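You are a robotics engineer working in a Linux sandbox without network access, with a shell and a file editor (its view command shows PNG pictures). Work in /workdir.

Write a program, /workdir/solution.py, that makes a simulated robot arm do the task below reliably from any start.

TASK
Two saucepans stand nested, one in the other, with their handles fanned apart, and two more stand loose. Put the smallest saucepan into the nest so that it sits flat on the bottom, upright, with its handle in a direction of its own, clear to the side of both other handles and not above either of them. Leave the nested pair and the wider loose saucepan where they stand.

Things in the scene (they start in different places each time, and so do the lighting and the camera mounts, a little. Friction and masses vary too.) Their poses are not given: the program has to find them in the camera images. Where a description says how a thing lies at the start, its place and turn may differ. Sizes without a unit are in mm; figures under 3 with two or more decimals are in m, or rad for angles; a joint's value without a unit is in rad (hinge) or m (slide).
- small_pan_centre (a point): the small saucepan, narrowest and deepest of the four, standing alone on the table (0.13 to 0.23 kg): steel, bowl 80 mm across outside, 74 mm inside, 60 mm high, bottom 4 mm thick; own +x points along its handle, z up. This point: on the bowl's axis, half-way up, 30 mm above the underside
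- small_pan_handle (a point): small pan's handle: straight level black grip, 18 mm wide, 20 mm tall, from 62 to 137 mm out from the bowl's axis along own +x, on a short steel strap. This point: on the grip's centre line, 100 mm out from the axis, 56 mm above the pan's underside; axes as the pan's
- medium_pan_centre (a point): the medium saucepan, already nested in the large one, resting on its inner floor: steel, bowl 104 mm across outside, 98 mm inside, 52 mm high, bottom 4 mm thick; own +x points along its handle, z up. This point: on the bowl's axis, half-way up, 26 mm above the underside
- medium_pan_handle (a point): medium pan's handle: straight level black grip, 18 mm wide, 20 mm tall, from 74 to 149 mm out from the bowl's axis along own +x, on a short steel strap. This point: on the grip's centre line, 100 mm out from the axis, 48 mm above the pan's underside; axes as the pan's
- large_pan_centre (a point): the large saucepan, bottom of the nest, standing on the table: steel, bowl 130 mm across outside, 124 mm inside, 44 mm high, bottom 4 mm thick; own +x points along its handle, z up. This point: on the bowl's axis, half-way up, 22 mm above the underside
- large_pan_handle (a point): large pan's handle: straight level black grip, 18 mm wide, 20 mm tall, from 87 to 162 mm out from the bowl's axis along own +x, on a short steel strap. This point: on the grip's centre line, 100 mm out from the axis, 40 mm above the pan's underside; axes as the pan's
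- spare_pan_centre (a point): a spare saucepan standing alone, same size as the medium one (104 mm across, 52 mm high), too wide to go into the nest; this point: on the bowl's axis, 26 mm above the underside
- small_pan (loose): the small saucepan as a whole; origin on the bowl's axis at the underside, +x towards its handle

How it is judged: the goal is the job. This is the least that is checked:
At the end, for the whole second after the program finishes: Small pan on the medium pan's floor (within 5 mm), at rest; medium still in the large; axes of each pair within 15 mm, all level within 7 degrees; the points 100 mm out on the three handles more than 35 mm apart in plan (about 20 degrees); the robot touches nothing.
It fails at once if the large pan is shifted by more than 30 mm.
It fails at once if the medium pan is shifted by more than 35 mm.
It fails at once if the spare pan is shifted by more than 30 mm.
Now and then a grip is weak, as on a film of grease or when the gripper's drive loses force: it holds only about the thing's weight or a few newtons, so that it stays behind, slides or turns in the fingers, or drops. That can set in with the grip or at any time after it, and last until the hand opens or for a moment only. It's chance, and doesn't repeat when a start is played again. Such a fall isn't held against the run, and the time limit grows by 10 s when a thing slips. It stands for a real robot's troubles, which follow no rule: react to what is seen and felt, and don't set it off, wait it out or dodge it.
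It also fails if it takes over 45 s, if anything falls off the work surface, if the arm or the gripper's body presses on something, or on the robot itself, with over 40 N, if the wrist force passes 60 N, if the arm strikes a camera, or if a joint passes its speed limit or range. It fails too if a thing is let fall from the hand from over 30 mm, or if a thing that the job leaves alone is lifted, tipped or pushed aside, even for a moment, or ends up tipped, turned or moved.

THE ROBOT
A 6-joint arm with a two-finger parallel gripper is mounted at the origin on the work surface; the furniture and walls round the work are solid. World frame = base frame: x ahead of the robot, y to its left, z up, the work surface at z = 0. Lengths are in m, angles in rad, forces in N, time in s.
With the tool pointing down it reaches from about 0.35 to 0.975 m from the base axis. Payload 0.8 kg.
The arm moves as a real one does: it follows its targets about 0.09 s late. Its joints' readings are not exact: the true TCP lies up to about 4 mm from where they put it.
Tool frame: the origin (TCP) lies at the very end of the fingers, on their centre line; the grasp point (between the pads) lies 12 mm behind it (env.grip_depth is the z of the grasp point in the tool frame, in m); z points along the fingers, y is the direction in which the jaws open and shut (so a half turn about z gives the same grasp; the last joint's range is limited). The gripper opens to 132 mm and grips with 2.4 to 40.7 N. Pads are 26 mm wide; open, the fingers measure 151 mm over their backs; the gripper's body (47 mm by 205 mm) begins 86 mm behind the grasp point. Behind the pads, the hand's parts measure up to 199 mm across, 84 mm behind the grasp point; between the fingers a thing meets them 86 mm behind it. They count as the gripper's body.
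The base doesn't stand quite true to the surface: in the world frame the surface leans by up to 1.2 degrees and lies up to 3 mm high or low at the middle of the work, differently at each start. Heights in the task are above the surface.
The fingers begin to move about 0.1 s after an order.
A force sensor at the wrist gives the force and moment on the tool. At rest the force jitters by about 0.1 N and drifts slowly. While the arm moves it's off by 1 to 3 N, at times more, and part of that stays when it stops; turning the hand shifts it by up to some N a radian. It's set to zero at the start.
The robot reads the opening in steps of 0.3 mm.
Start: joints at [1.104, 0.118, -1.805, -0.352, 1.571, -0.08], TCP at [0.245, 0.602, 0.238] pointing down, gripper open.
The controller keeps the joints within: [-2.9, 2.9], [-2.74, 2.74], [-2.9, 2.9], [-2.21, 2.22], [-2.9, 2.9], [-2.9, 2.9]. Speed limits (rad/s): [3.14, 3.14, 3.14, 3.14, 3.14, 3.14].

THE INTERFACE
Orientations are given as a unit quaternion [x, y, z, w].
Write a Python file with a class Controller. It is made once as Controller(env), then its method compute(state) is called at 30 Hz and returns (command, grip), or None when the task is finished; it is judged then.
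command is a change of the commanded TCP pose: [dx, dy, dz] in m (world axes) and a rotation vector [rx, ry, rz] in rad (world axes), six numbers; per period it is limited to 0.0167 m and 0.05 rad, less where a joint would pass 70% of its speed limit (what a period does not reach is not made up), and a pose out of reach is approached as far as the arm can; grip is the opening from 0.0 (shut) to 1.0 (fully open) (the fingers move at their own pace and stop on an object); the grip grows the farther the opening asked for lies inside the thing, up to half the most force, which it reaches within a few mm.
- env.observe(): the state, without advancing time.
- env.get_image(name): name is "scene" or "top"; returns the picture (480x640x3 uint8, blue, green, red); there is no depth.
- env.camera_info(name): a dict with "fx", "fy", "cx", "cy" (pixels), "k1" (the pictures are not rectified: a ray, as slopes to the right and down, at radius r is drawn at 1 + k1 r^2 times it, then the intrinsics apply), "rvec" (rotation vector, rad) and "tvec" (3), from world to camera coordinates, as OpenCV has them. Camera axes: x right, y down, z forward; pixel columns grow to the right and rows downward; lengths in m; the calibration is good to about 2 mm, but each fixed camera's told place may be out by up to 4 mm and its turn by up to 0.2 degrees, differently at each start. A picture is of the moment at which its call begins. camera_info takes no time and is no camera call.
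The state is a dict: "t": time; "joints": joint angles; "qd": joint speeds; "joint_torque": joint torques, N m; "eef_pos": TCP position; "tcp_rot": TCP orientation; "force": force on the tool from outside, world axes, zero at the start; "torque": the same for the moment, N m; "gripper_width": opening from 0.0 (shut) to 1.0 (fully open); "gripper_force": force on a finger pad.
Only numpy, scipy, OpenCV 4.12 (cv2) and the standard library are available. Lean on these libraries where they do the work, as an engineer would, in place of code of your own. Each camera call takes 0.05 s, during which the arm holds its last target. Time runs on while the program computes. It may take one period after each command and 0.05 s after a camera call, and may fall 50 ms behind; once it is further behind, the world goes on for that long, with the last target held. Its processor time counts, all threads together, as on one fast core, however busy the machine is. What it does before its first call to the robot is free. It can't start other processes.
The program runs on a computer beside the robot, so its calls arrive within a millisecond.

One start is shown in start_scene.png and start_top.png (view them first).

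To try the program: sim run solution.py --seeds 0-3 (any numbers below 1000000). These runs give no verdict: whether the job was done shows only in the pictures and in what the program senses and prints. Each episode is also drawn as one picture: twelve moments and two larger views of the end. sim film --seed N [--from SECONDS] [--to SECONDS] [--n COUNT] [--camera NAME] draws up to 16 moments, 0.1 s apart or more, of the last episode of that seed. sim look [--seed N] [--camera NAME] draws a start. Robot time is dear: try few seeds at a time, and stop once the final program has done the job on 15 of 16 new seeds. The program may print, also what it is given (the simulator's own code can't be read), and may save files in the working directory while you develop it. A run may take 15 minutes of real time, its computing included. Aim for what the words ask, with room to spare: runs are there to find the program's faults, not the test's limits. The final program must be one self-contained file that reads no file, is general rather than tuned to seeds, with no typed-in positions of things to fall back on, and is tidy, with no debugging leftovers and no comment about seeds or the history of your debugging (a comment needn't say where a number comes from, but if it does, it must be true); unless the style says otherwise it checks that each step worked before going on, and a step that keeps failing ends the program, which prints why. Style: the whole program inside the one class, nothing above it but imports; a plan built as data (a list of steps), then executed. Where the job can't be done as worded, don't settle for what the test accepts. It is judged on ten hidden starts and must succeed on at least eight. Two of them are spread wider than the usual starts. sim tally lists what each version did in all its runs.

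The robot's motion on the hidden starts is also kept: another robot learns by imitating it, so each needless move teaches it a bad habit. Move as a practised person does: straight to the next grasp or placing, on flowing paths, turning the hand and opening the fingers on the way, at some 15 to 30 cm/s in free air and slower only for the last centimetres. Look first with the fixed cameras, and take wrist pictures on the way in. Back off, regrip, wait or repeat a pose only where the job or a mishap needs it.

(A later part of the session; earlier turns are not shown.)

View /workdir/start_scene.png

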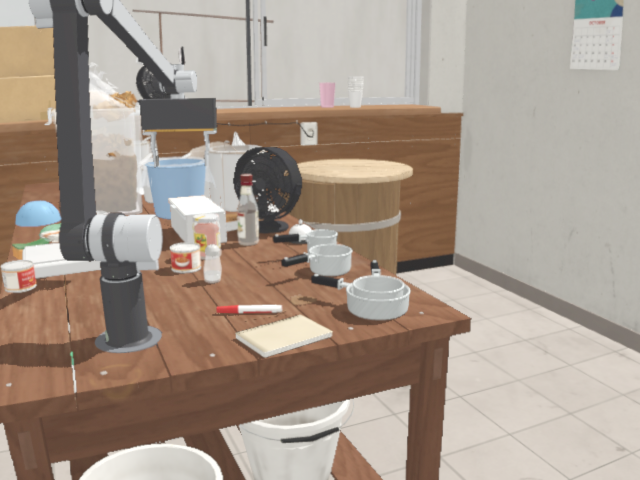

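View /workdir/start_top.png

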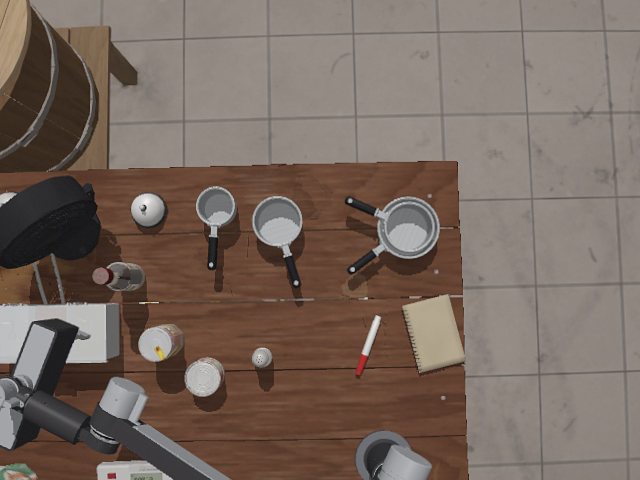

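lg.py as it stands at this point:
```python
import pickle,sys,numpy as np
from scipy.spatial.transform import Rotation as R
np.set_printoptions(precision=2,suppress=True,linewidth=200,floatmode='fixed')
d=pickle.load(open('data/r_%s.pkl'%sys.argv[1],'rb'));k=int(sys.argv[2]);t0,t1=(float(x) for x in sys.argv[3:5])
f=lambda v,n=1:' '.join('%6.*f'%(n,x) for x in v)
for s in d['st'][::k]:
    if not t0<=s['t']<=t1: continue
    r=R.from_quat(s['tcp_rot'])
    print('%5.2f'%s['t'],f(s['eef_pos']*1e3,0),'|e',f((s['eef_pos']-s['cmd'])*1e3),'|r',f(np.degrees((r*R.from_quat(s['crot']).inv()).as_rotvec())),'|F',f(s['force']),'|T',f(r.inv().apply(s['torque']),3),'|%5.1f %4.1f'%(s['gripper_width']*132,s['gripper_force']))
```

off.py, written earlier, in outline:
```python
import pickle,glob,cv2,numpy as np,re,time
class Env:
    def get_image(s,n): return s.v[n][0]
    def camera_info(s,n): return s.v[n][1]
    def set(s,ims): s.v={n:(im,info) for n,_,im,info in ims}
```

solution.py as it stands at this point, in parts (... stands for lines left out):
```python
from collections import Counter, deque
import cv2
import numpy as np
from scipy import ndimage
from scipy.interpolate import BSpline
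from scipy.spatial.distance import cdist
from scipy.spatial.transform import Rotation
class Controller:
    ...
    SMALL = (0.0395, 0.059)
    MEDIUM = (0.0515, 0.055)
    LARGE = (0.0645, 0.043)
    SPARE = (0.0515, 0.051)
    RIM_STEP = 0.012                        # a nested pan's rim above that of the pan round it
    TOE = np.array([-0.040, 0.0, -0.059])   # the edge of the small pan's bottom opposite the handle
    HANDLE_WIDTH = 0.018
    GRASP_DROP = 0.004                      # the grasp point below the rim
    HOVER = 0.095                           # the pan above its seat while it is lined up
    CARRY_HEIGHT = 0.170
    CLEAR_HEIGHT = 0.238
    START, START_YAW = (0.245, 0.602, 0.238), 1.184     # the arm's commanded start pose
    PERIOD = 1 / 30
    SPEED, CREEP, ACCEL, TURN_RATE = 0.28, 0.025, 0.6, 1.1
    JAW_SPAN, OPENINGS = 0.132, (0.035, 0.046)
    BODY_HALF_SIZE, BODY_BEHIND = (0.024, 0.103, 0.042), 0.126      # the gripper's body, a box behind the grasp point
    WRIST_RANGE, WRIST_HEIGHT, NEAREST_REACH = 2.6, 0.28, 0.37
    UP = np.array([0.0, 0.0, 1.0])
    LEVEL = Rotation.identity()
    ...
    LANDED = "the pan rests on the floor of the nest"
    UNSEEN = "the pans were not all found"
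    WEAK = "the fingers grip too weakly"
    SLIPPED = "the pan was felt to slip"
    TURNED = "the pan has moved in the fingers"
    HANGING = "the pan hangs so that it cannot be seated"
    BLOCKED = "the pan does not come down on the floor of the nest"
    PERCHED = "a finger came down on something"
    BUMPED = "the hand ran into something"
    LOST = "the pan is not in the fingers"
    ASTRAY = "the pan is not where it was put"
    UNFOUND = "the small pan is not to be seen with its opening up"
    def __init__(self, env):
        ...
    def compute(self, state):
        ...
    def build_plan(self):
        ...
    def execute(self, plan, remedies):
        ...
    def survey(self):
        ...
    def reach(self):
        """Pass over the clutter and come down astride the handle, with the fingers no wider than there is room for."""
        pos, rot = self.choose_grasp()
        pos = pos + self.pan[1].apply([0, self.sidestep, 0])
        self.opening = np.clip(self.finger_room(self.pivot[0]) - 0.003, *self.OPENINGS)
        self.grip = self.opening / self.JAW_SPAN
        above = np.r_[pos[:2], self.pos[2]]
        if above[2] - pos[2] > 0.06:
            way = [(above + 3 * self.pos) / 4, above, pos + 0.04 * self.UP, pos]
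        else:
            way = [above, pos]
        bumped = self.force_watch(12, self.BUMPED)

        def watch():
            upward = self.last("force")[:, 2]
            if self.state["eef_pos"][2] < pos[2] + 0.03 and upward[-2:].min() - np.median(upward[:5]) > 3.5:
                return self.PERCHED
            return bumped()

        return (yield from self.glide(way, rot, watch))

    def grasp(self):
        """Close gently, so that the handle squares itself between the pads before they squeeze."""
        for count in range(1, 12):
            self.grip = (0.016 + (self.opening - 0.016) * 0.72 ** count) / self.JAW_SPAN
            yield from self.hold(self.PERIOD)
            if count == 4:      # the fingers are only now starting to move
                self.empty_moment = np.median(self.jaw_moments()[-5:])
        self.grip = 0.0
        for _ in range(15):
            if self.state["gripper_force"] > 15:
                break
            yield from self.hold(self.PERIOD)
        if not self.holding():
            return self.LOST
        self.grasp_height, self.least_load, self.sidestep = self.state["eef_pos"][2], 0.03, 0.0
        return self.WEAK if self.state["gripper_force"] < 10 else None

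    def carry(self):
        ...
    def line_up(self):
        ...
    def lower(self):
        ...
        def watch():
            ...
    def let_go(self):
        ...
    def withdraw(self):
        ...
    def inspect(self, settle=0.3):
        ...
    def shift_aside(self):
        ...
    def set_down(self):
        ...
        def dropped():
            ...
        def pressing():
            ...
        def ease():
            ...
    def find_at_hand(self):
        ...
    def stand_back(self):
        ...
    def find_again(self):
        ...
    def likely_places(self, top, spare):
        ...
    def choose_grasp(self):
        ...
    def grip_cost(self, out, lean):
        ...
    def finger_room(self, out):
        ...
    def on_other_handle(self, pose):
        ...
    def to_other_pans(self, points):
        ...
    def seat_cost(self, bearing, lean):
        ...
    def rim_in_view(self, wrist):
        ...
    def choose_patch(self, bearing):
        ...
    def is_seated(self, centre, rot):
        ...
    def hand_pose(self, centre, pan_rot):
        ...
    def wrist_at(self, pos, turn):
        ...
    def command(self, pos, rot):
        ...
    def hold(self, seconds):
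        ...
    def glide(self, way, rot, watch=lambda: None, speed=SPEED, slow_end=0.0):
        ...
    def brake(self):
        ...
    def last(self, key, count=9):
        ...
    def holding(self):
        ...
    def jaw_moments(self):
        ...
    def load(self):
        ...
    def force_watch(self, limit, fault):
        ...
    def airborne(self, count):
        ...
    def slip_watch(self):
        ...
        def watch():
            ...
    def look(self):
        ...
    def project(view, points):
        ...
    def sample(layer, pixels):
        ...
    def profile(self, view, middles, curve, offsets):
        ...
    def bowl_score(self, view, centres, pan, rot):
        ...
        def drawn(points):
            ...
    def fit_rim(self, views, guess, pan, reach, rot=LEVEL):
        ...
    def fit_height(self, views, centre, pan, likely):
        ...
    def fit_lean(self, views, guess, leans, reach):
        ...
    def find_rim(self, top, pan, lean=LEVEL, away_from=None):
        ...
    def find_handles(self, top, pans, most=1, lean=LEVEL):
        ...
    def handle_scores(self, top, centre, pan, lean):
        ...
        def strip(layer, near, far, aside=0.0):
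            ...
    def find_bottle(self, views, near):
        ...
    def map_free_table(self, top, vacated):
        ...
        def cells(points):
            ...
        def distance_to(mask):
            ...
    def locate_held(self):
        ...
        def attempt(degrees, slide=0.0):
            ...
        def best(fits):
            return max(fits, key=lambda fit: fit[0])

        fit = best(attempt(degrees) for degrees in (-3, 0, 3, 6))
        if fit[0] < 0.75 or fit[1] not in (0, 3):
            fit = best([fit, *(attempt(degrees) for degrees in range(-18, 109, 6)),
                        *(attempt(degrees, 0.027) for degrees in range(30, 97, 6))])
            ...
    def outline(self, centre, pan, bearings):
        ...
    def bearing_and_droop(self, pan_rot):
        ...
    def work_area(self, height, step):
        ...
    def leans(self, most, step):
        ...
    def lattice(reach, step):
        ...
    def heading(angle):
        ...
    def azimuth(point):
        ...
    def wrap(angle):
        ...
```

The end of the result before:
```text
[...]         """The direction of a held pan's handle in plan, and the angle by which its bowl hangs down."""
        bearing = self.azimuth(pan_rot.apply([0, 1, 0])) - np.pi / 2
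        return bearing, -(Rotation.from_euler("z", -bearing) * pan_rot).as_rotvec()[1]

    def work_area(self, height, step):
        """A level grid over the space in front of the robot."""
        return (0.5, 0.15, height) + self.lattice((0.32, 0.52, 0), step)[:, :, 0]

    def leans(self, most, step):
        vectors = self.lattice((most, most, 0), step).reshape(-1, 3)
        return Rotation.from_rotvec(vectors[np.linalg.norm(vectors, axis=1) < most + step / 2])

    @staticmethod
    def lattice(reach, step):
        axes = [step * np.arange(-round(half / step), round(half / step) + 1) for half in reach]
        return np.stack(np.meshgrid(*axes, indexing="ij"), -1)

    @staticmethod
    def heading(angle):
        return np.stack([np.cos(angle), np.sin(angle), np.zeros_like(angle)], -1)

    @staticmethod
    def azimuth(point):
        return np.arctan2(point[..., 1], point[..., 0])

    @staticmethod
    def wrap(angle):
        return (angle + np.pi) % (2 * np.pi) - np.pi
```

```bash
cd /workdir; python3 lg.py 9298233285 1 3.4 4.05; python3 lg.py 9261537467 1 3.25 3.75;  python3 - <<'E'
from off import *
o=[]
for f in sorted(glob.glob('data/r_*')):
    st=pickle.load(open(f,'rb'))['st'];i=next(i for i in range(5,len(st)) if st[i]['grip']<st[4]['grip']-.01);o.append(round(max(s['gripper_force'] for s in st[:i+3]),2))
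print(sorted(o)[-8:])
E
```

```text
 3.40    555     63     69 |e    0.6   -3.2   16.7 |r   -0.1    0.1   -0.2 |F    1.0   -0.3   -2.6 |T  0.060 -0.010  0.004 | 52.1  0.0
 3.43    555     62     64 |e    0.7   -3.8   14.4 |r   -0.3    0.1   -0.1 |F    1.2   -1.6   -1.6 |T  0.058 -0.007  0.006 | 52.1  0.0
 3.47    555     62     60 |e    0.8   -4.4   12.0 |r   -0.5    0.1   -0.1 |F    1.2   -0.3   -1.1 |T  0.063 -0.003 -0.002 | 52.1  0.0
 3.50    555     61     57 |e    0.8   -4.7    9.7 |r   -0.5    0.1   -0.2 |F    0.7   -0.2   -1.4 |T  0.063 -0.009  0.001 | 52.1  0.0
 3.53    555     62     54 |e    1.0   -4.6    7.6 |r   -0.5    0.1   -0.2 |F    0.8   -1.0   -1.8 |T  0.074 -0.020 -0.002 | 52.1  0.0
 3.57    555     62     52 |e    1.1   -4.2    5.8 |r   -0.4    0.0   -0.2 |F    0.4   -0.8   -1.9 |T  0.058 -0.013  0.005 | 52.1  0.0
 3.60    555     63     50 |e    1.1   -3.6    4.4 |r   -0.3   -0.0   -0.3 |F   -0.4   -1.1   -2.3 |T  0.060 -0.005  0.009 | 52.1  0.0
 3.63    556     62     49 |e    1.6   -3.7    4.0 |r   -0.4   -0.2   -1.1 |F   -1.5   -0.8   -1.7 |T  0.118 -0.006  0.051 | 52.1  0.3
 3.67    557     63     50 |e    2.5   -3.1    4.0 |r   -0.3   -0.3   -0.1 |F    0.3   -0.5   -1.5 |T  0.076 -0.015 -0.070 | 52.1  0.3
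 3.70    557     63     50 |e    2.9   -3.2    4.0 |r   -0.4   -0.4   -1.0 |F    1.1   -1.9   -0.4 |T  0.077 -0.120  0.090 | 52.1  0.1
 3.73    557     63     49 |e    2.7   -3.1    3.9 |r   -0.4   -0.4   -0.7 |F    0.1   -1.0    1.6 |T  0.251  0.031  0.005 | 52.1  1.2
 3.77    557     63     49 |e    2.7   -3.1    3.8 |r   -0.5   -0.4   -0.7 |F    0.3   -1.1    1.9 |T  0.297 -0.028 -0.007 | 52.1  1.9
 3.80    556     62     49 |e    2.2   -4.0    3.6 |r   -0.8   -0.4   -0.8 |F   -1.5   -2.7    4.3 |T  0.677  0.240  0.050 | 49.7  2.7
 3.83    556     60     49 |e    1.7   -5.8    3.4 |r   -1.3   -0.4   -0.7 |F   -2.0   -3.5    5.3 |T  0.934  0.167  0.056 | 45.2  3.4
 3.87    556     59     49 |e    1.8   -7.3    3.3 |r   -1.6   -0.4   -0.6 |F   -1.7   -4.1    4.6 |T  1.026 -0.019  0.023 | 39.4  2.7
 3.90    556     59     49 |e    1.9   -7.0    3.2 |r   -1.5   -0.4   -0.6 |F    0.4   -4.4    3.1 |T  0.774 -0.318 -0.008 | 33.3  1.7
 3.93    555     66     48 |e    1.1   -0.6    2.5 |r    0.1   -0.2   -0.6 |F    1.4   -4.2   -2.0 |T  0.161 -0.122  0.017 | 28.0  0.0
 3.97    553     74     46 |e   -0.8    8.1    1.0 |r    1.7    0.0   -0.3 |F    1.0   -0.6   -1.6 |T -0.159  0.054  0.003 | 24.6  0.0
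 4.00    551     75     45 |e   -3.0    8.8   -0.6 |r    0.8    0.2    0.1 |F   -1.0   -1.1   -1.6 |T  0.086  0.015  0.008 | 22.2  0.0
 4.03    550     76     44 |e   -4.1   10.1   -1.4 |r    0.2    0.3    0.6 |F   -0.6   -1.3   -1.8 |T  0.192 -0.034 -0.003 | 20.4  0.0
 3.27    551     59     98 |e    0.5   -1.8   26.8 |r   -0.1    0.1   -0.1 |F   -0.1    0.4   -2.8 |T  0.066 -0.003 -0.002 | 34.9  0.0
 3.30    550     58     90 |e    0.2   -2.1   24.4 |r   -0.1    0.1   -0.1 |F    0.2   -0.1   -3.0 |T  0.069  0.001  0.012 | 34.9  0.0
 3.33    550     58     83 |e    0.2   -2.5   22.0 |r   -0.1    0.1   -0.1 |F    1.0   -0.9   -1.6 |T  0.062 -0.009  0.002 | 34.9  0.0
 3.37    550     58     76 |e    0.3   -2.7   19.7 |r   -0.1    0.1   -0.1 |F    0.4   -0.5   -2.7 |T  0.070 -0.005  0.007 | 34.9  0.0
 3.40    551     57     71 |e    0.5   -3.0   17.5 |r   -0.1    0.1   -0.2 |F    0.2   -0.3   -0.9 |T -0.058 -0.184  0.006 | 34.9  3.3
 3.43    552     56     67 |e    2.3   -4.7   16.7 |r   -0.5   -0.2   -1.0 |F    1.6   -1.7   -0.2 |T -0.004 -0.109  0.135 | 34.9  0.9
 3.47    554     55     64 |e    4.0   -5.5   15.7 |r   -0.7   -0.5   -0.2 |F    2.5   -1.2    1.4 |T  0.020 -0.249 -0.006 | 34.9  1.0
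 3.50    554     55     61 |e    4.4   -5.1   13.9 |r   -0.5   -0.5   -0.7 |F    2.0   -0.4    0.6 |T -0.012 -0.149  0.005 | 34.9  0.7
 3.53    554     56     58 |e    3.8   -4.8   11.3 |r   -0.6   -0.4   -0.6 |F    2.1   -1.2   -0.1 |T  0.001 -0.190 -0.002 | 34.9  0.6
 3.57    552     56     54 |e    2.3   -4.0    8.1 |r   -0.4   -0.2   -0.6 |F    0.8   -0.8   -1.4 |T  0.018 -0.052  0.011 | 34.9  0.4
 3.60    551     57     51 |e    0.7   -3.6    5.1 |r   -0.2   -0.0   -0.9 |F   -0.5   -1.3   -2.3 |T  0.029 -0.052  0.052 | 34.9  0.4
 3.63    551     58     50 |e    0.9   -2.2    4.3 |r    0.1   -0.2   -0.8 |F   -0.9   -1.0    0.1 |T -0.010 -0.088  0.009 | 34.9  1.3
 3.67    552     59     50 |e    1.9   -0.9    4.4 |r    0.3   -0.3   -0.6 |F    0.4   -0.8   -0.6 |T  0.030 -0.032  0.005 | 34.9  0.5
 3.70    552     60     50 |e    2.2   -0.3    4.2 |r    0.3   -0.4   -0.6 |F    1.0   -1.3    1.0 |T -0.044 -0.105  0.011 | 34.9  1.2
 3.73    552     60     50 |e    2.2   -0.3    4.0 |r    0.3   -0.4   -0.6 |F    0.8   -1.2    2.2 |T  0.011 -0.059 -0.002 | 34.9  1.6
[0.0, 0.0, 1.21, 1.23, 1.4, 1.55, 3.29, 4.65]
```

```bash
cd /workdir; python3 - <<'E'
s=open('solution.py').read()
def between(a,b,t):
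    global s
    i=s.index(a);j=s.index(b,i);s=s[:i]+t+s[j:]
between('''            upward = self.last("force")''',"    def grasp(self",'''            if self.state["eef_pos"][2] < pos[2] + 0.03 and self.last("gripper_force", 2).min() > 0.2:
                return self.PERCHED
            return bumped()

        tight = self.opening < self.OPENINGS[1] - 0.004
        return (yield from self.glide(way, rot, watch, slow_end=0.025 if tight else 0.0))

''')
open('solution.py','w').write(s)
E
cat solution.py wrap.txt perch.txt | sed 's/0, .017, 0/0, -.009, 0/' > perch2.py; sim run perch2.py --seeds 86; sim tally | tail -2;  sim run solution.py --seeds 5000-5007
```

```text
seed 86: ran (7.63 s, 0.1 s of it while the program computed)
  peaks (forces smoothed over 0.04 s; joint_speed as a share of its limit): {'wrist_N': 2.82, 'joint_speed': 0.37}
  printed:
    /workdir/data/r_9331078540.pkl
     grasp t=0.0 pan [0.481 0.105 0.061] [-34.   0.   0.] seat [ 0.518 -0.026  0.071] -44 others [ 173. -111.] out 0.082 lean 0.0 bottle 0
    3.7 s, reach: a finger came down on something
     grasp t=4.3 pan [0.481 0.105 0.061] [-34.   0.   0.] seat [ 0.518 -0.026  0.071] -49 others [ 173. -111.] out 0.082 lean 0.0 bottle 0
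    5.0 s, reach: a finger came down on something
     grasp t=5.6 pan [0.481 0.105 0.061] [-34.   0.   0.] seat [ 0.518 -0.026  0.071] -49 others [ 173. -111.] out 0.082 lean 0.0 bottle 0
    6.3 s, reach: a finger came down on something
    Giving up: a finger came down on something.
seed 86 drawn, picture: /workdir/pics/film_52_86.png
1 run
version 30, perch2.py: 1 runs, on seeds 86; peak wrist force 3 N, highest fall 0 mm, largest shift of a thing to be left alone 0 mm
The program as it stands hasn't run.
seed 5000: ran (9.19 s, 0.09 s of it while the program computed)
  peaks (forces smoothed over 0.04 s; joint_speed as a share of its limit): {'wrist_N': 4.51, 'joint_speed': 0.46}
  printed:
    The small pan stands in the nest.
seed 5001: ran (9.61 s, 0.11 s of it while the program computed)
  peaks (forces smoothed over 0.04 s; joint_speed as a share of its limit): {'wrist_N': 3.51, 'joint_speed': 0.27}
  printed:
    The small pan stands in the nest.
seed 5002: ran (9.01 s, 0.11 s of it while the program computed)
  peaks (forces smoothed over 0.04 s; joint_speed as a share of its limit): {'wrist_N': 3.24, 'joint_speed': 0.43}
  printed:
    The small pan stands in the nest.
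seed 5003: ran (9.54 s, 0.11 s of it while the program computed)
  peaks (forces smoothed over 0.04 s; joint_speed as a share of its limit): {'wrist_N': 3.2, 'joint_speed': 0.22}
  printed:
    The small pan stands in the nest.
seed 5004: ran (9.4 s, 0.1 s of it while the program computed)
  peaks (forces smoothed over 0.04 s; joint_speed as a share of its limit): {'wrist_N': 4.12, 'joint_speed': 0.28}
  printed:
    The small pan stands in the nest.
seed 5005: ran (9.77 s, 0.1 s of it while the program computed)
  peaks (forces smoothed over 0.04 s; joint_speed as a share of its limit): {'wrist_N': 3.93, 'joint_speed': 0.31}
  printed:
    The small pan stands in the nest.
seed 5006: ran (9.94 s, 0.11 s of it while the program computed)
  peaks (forces smoothed over 0.04 s; joint_speed as a share of its limit): {'wrist_N': 4.27, 'joint_speed': 0.3}
  printed:
    The small pan stands in the nest.
seed 5007: ran (9.22 s, 0.08 s of it while the program computed)
  peaks (forces smoothed over 0.04 s; joint_speed as a share of its limit): {'wrist_N': 2.39, 'joint_speed': 0.3}
  printed:
    The small pan stands in the nest.
seed 5000 drawn, picture: /workdir/pics/film_60_5000.png
seed 5001 drawn, picture: /workdir/pics/film_60_5001.png
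seed 5002 drawn, picture: /workdir/pics/film_60_5002.png
seed 5003 drawn, picture: /workdir/pics/film_60_5003.png
seed 5004 drawn, picture: /workdir/pics/film_60_5004.png
seed 5005 drawn, picture: /workdir/pics/film_60_5005.png
seed 5006 drawn, picture: /workdir/pics/film_60_5006.png
seed 5007 drawn, picture: /workdir/pics/film_60_5007.png
8 run
```

```bash
cd /workdir; python3 - <<'E'
s=open('solution.py').read()
def between(a,b,t):
    global s
    i=s.index(a);j=s.index(b,i);s=s[:i]+t+s[j:]
between('''        bumped = self.force_watch(12''',"    def grasp(self",'''        slow_end = 0.025 if self.opening < self.OPENINGS[1] - 0.004 else 0.0
        if (yield from self.glide(way, rot, self.force_watch(12, self.BUMPED), slow_end=slow_end)):
            return self.BUMPED

        # A finger that only brushes the handle does no harm; one that is borne up stands on something.
        if self.last("gripper_force", 3).max() > 0.15:
            free = np.median(self.last("force")[:4, 2])
            yield from self.hold(0.2)
            if self.last("force", 3)[:, 2].mean() > min(free + 2.5, 3.5):
                return self.PERCHED

''')
open('solution.py','w').write(s)
E
cat solution.py wrap.txt perch.txt | sed 's/0, .017, 0/0, -.009, 0/' > perch2.py; sim run perch2.py --seeds 86; (cat solution.py wrap.txt; echo; echo "Controller.OPENINGS = (0.054, 0.054)") > perch.py; sim run perch.py --seeds 86; sim tally | tail -3
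```

```text
seed 86: ran (23.87 s, 0.43 s of it while the program computed)
  peaks (forces smoothed over 0.04 s; joint_speed as a share of its limit): {'wrist_N': 6.12, 'joint_speed': 0.37}
  printed:
    /workdir/data/r_9475071360.pkl
     grasp t=0.0 pan [0.481 0.105 0.061] [-34.   0.   0.] seat [ 0.518 -0.026  0.071] -44 others [ 173. -111.] out 0.082 lean 0.0 bottle 0
    4.8 s, reach: a finger came down on something
     grasp t=5.4 pan [0.481 0.105 0.061] [-34.   0.   0.] seat [ 0.518 -0.026  0.071] -49 others [ 173. -111.] out 0.082 lean 0.0 bottle 0
     held t=9.0 None [ 0.082  0.    -0.004] load now/min/med [0.204 0.113 0.165]
    9.0 s, line_up: the pan hangs so that it cannot be seated
     patch (array([0.524, 0.142, 0.   ]), np.float64(0.0))
     grasp t=14.9 pan [0.504 0.164 0.061] [-49.   0.   0.] seat [ 0.518 -0.026  0.071] -49 others [ 173. -111.] out 0.082 lean 0.0 bottle 0
    16.2 s, carry: the pan was felt to slip
     held t=16.5 0.0 [ 0.085  0.004 -0.001] load now/min/med [0.042 0.042 0.042]
    16.5 s, inspect: the pan hangs so that it cannot be seated
     grasp t=17.3 pan [0.5   0.164 0.061] [-49.   0.   0.] seat [ 0.518 -0.026  0.071] -49 others [ 173. -111.] out 0.082 lean 0.0 bottle 0
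     held t=20.1 0.0 [ 0.083  0.003 -0.001] load now/min/med [0.125 0.04  0.111]
     seated? t=22.5 [ 2.  1. -1.] [-0.09  -0.038]
    The small pan stands in the nest.
seed 86 drawn, picture: /workdir/pics/film_61_86.png
1 run
seed 86: ran (11.13 s, 0.1 s of it while the program computed)
  peaks (forces smoothed over 0.04 s; joint_speed as a share of its limit): {'wrist_N': 4.67, 'joint_speed': 0.37}
  printed:
    /workdir/data/r_9502982218.pkl
     grasp t=0.0 pan [0.486 0.112 0.061] [-34.   0.   0.] seat [ 0.518 -0.026  0.071] -44 others [ 173. -111.] out 0.082 lean 0.0 bottle 0
    3.9 s, reach: a finger came down on something
     grasp t=4.5 pan [0.486 0.112 0.061] [-34.   0.   0.] seat [ 0.518 -0.026  0.071] -49 others [ 173. -111.] out 0.082 lean 0.0 bottle 0
     held t=7.4 0.0 [ 0.082  0.003 -0.001] load now/min/med [0.151 0.071 0.12 ]
     seated? t=9.7 [ 1.  1. -1.] [-0.092 -0.032]
    The small pan stands in the nest.
seed 86 drawn, picture: /workdir/pics/film_62_86.png
1 run
version 32, perch2.py: 1 runs, on seeds 86; peak wrist force 6 N, highest fall 0 mm, largest shift of a thing to be left alone 0 mm
version 33, perch.py: 1 runs, on seeds 86; peak wrist force 5 N, highest fall 0 mm, largest shift of a thing to be left alone 10 mm
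The program as it stands hasn't run.
```

```bash
cd /workdir; sed -i 's/range(30, 97, 6)/range(0, 97, 6)/' solution.py; sim run solution.py --seeds 7000-7007 > f1; sim run solution.py --seeds 7008-7015 > f2; cat f1 f2 | grep -v -e drawn -e printed: | sed 's/peaks (.*)://'; sim tally | tail -2; python3 - <<'E'
import cv2,numpy as np,re
fs=re.findall(r'picture: (\S+)',open('f1').read()+open('f2').read());T=[]
for f in fs:
    a=cv2.imread(f);t=np.hstack([a[800:980,300:500],a[850:1030,840:1040]]);T.append(cv2.putText(cv2.resize(t,None,fx=1.6,fy=1.6,interpolation=cv2.INTER_CUBIC),f[-8:-4],(5,20),0,.7,(0,255,255),2))
T+=[T[0]*0]*2
cv2.imwrite('t.png',np.vstack([np.hstack(T[i:i+3]) for i in range(0,18,3)]))
E
```

View /workdir/t.png

```text
seed 7000: ran (9.47 s, 0.1 s of it while the program computed)
   {'wrist_N': 4.36, 'joint_speed': 0.51}
    The small pan stands in the nest.
seed 7001: ran (9.39 s, 0.12 s of it while the program computed)
   {'wrist_N': 2.66, 'joint_speed': 0.22}
    The small pan stands in the nest.
seed 7002: ran (9.97 s, 0.11 s of it while the program computed)
   {'wrist_N': 3.47, 'joint_speed': 0.53}
    The small pan stands in the nest.
seed 7003: ran (10.21 s, 0.11 s of it while the program computed)
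   {'wrist_N': 3.61, 'joint_speed': 0.39}
    The small pan stands in the nest.
seed 7004: ran (11.7 s, 0.1 s of it while the program computed)
   {'wrist_N': 3.23, 'joint_speed': 0.44}
    3.7 s, carry: the pan was felt to slip
    4.0 s, inspect: the pan hangs so that it cannot be seated
    The small pan stands in the nest.
seed 7005: ran (10.27 s, 0.1 s of it while the program computed)
   {'wrist_N': 3.47, 'joint_speed': 0.33}
    The small pan stands in the nest.
seed 7006: ran (9.5 s, 0.1 s of it while the program computed)
   {'wrist_N': 3.24, 'joint_speed': 0.29}
    The small pan stands in the nest.
seed 7007: ran (11.82 s, 0.45 s of it while the program computed)
   {'wrist_N': 3.13, 'joint_speed': 0.59}
    5.5 s, carry: the pan was felt to slip
    The small pan stands in the nest.
8 run
seed 7008: ran (9.54 s, 0.11 s of it while the program computed)
   {'wrist_N': 3.72, 'joint_speed': 0.23}
    The small pan stands in the nest.
seed 7009: ran (9.57 s, 0.11 s of it while the program computed)
   {'wrist_N': 2.97, 'joint_speed': 0.47}
    The small pan stands in the nest.
seed 7010: ran (9.9 s, 0.1 s of it while the program computed)
   {'wrist_N': 3.35, 'joint_speed': 0.61}
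    The small pan stands in the nest.
seed 7011: ran (9.42 s, 0.12 s of it while the program computed)
   {'wrist_N': 3.27, 'joint_speed': 0.48}
    The small pan stands in the nest.
seed 7012: ran (9.98 s, 0.12 s of it while the program computed)
   {'wrist_N': 4.1, 'joint_speed': 0.32}
    The small pan stands in the nest.
seed 7013: ran (9.33 s, 0.1 s of it while the program computed)
   {'wrist_N': 3.63, 'joint_speed': 0.32}
    The small pan stands in the nest.
seed 7014: ran (9.73 s, 0.1 s of it while the program computed)
   {'wrist_N': 3.27, 'joint_speed': 0.46}
    The small pan stands in the nest.
seed 7015: ran (9.47 s, 0.1 s of it while the program computed)
   {'wrist_N': 2.65, 'joint_speed': 0.41}
    The small pan stands in the nest.
8 run
version 33, perch.py: 1 runs, on seeds 86; peak wrist force 5 N, highest fall 0 mm, largest shift of a thing to be left alone 10 mm
version 34, solution.py as it stands: 16 runs, on seeds 7000-7015; peak wrist force 4 N, highest fall 0 mm, largest shift of a thing to be left alone 0 mm
```

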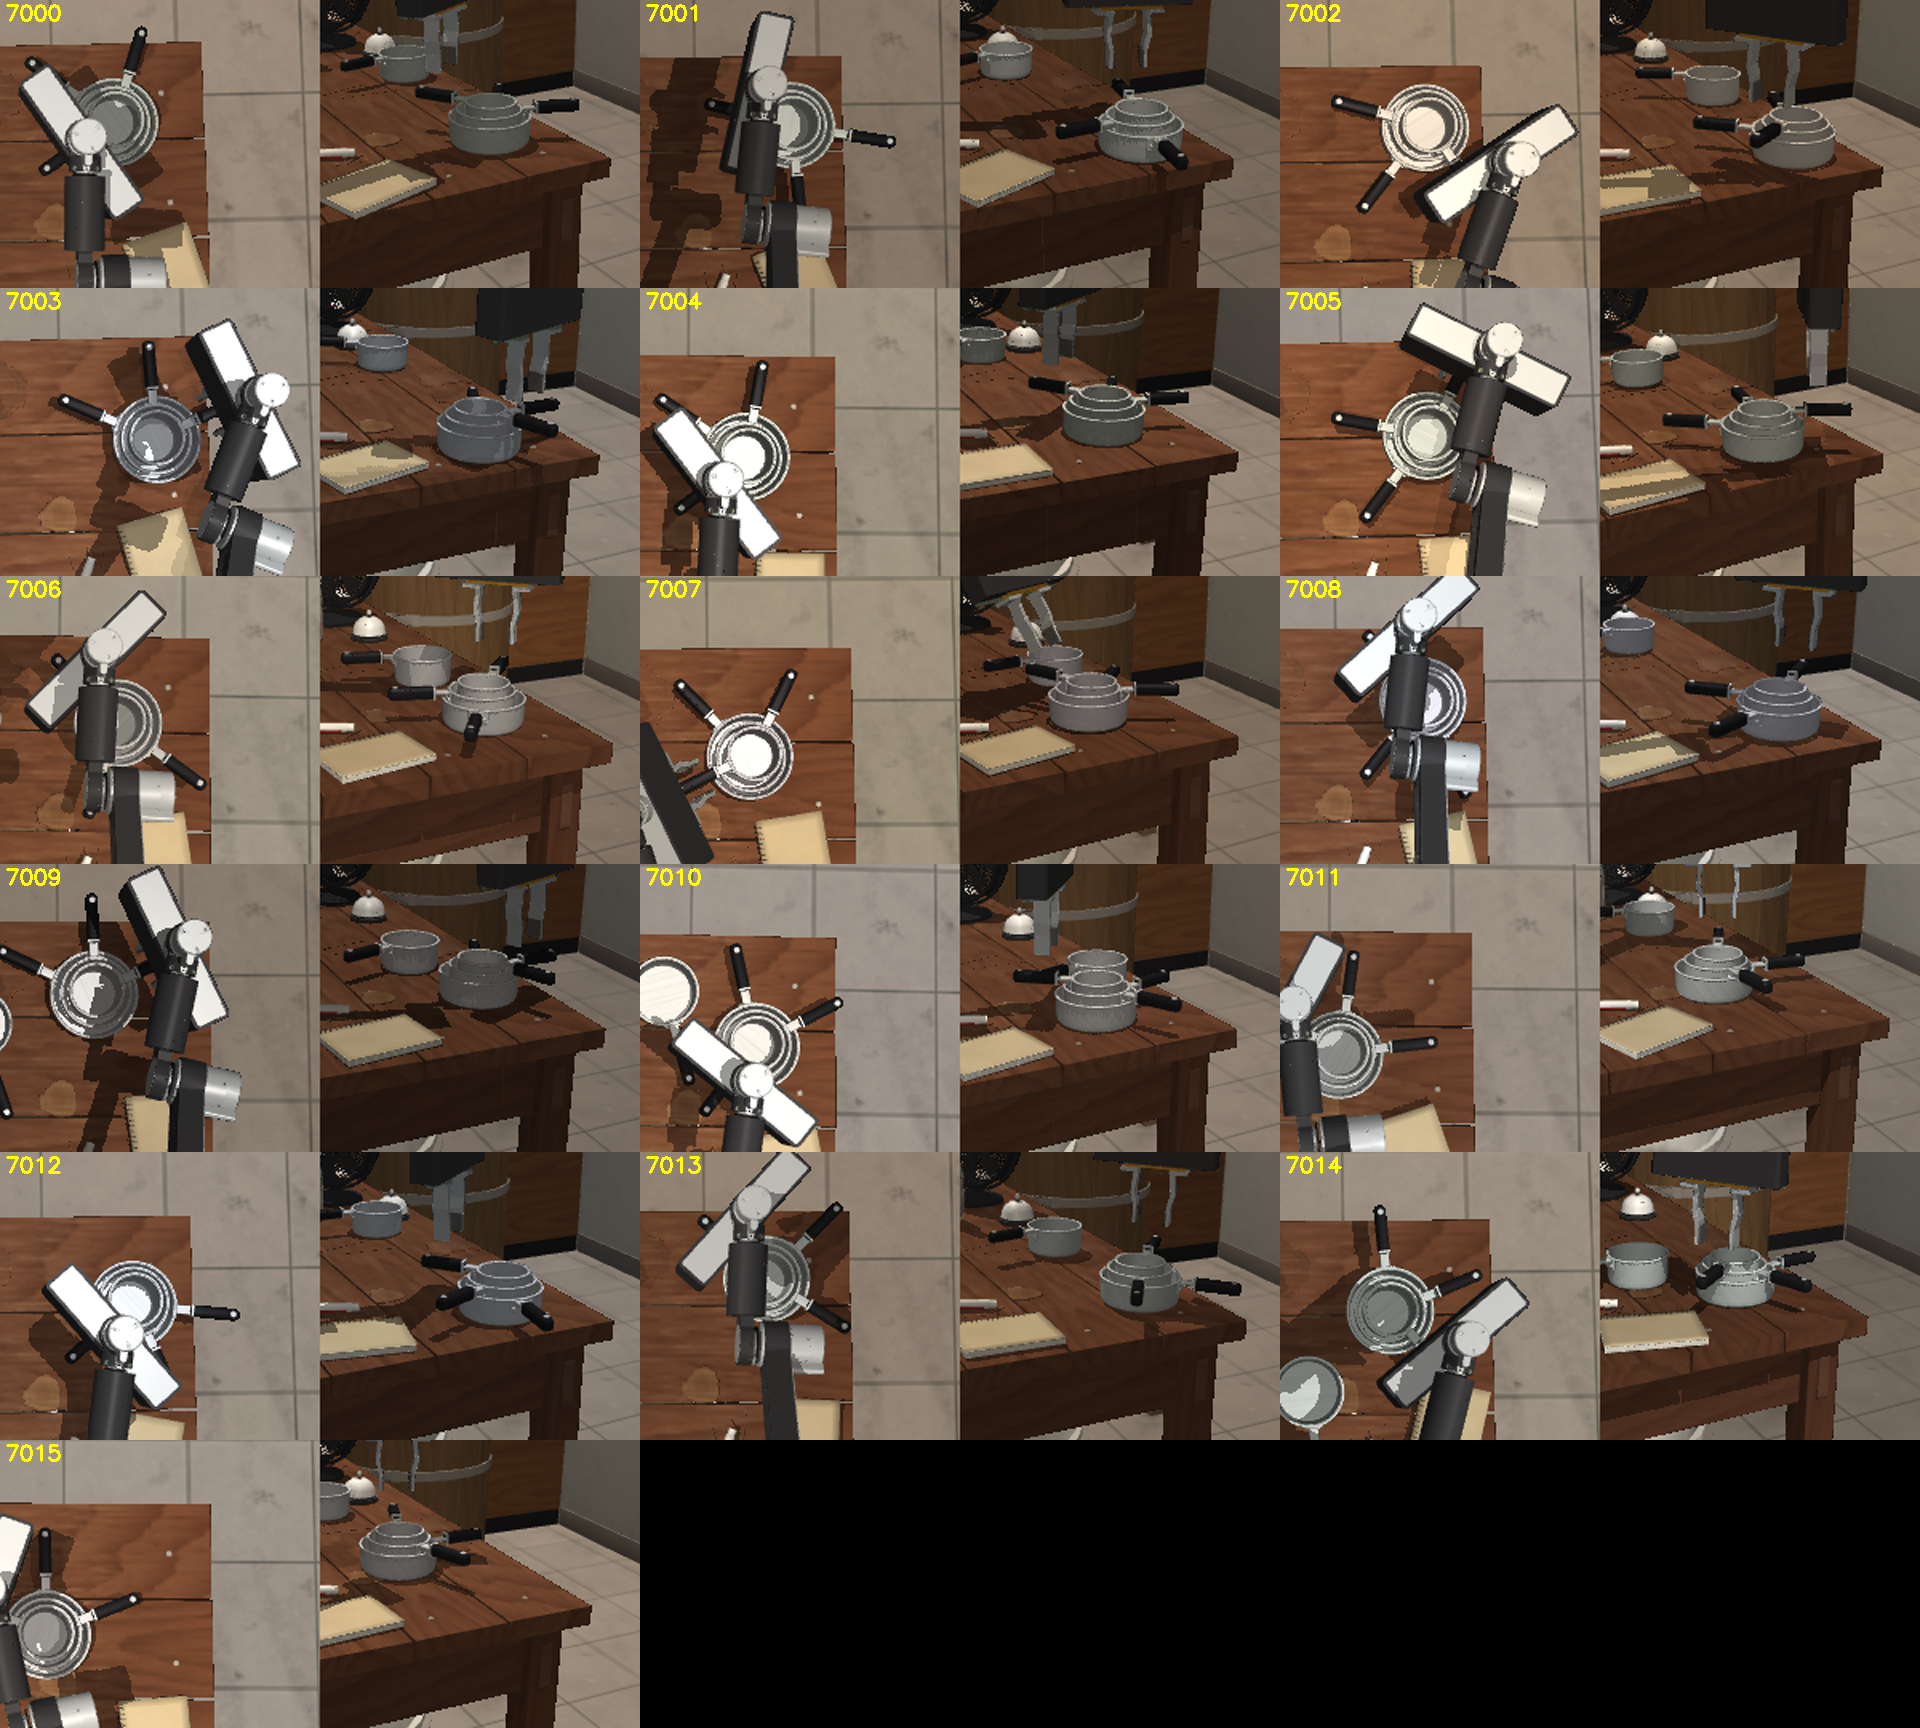

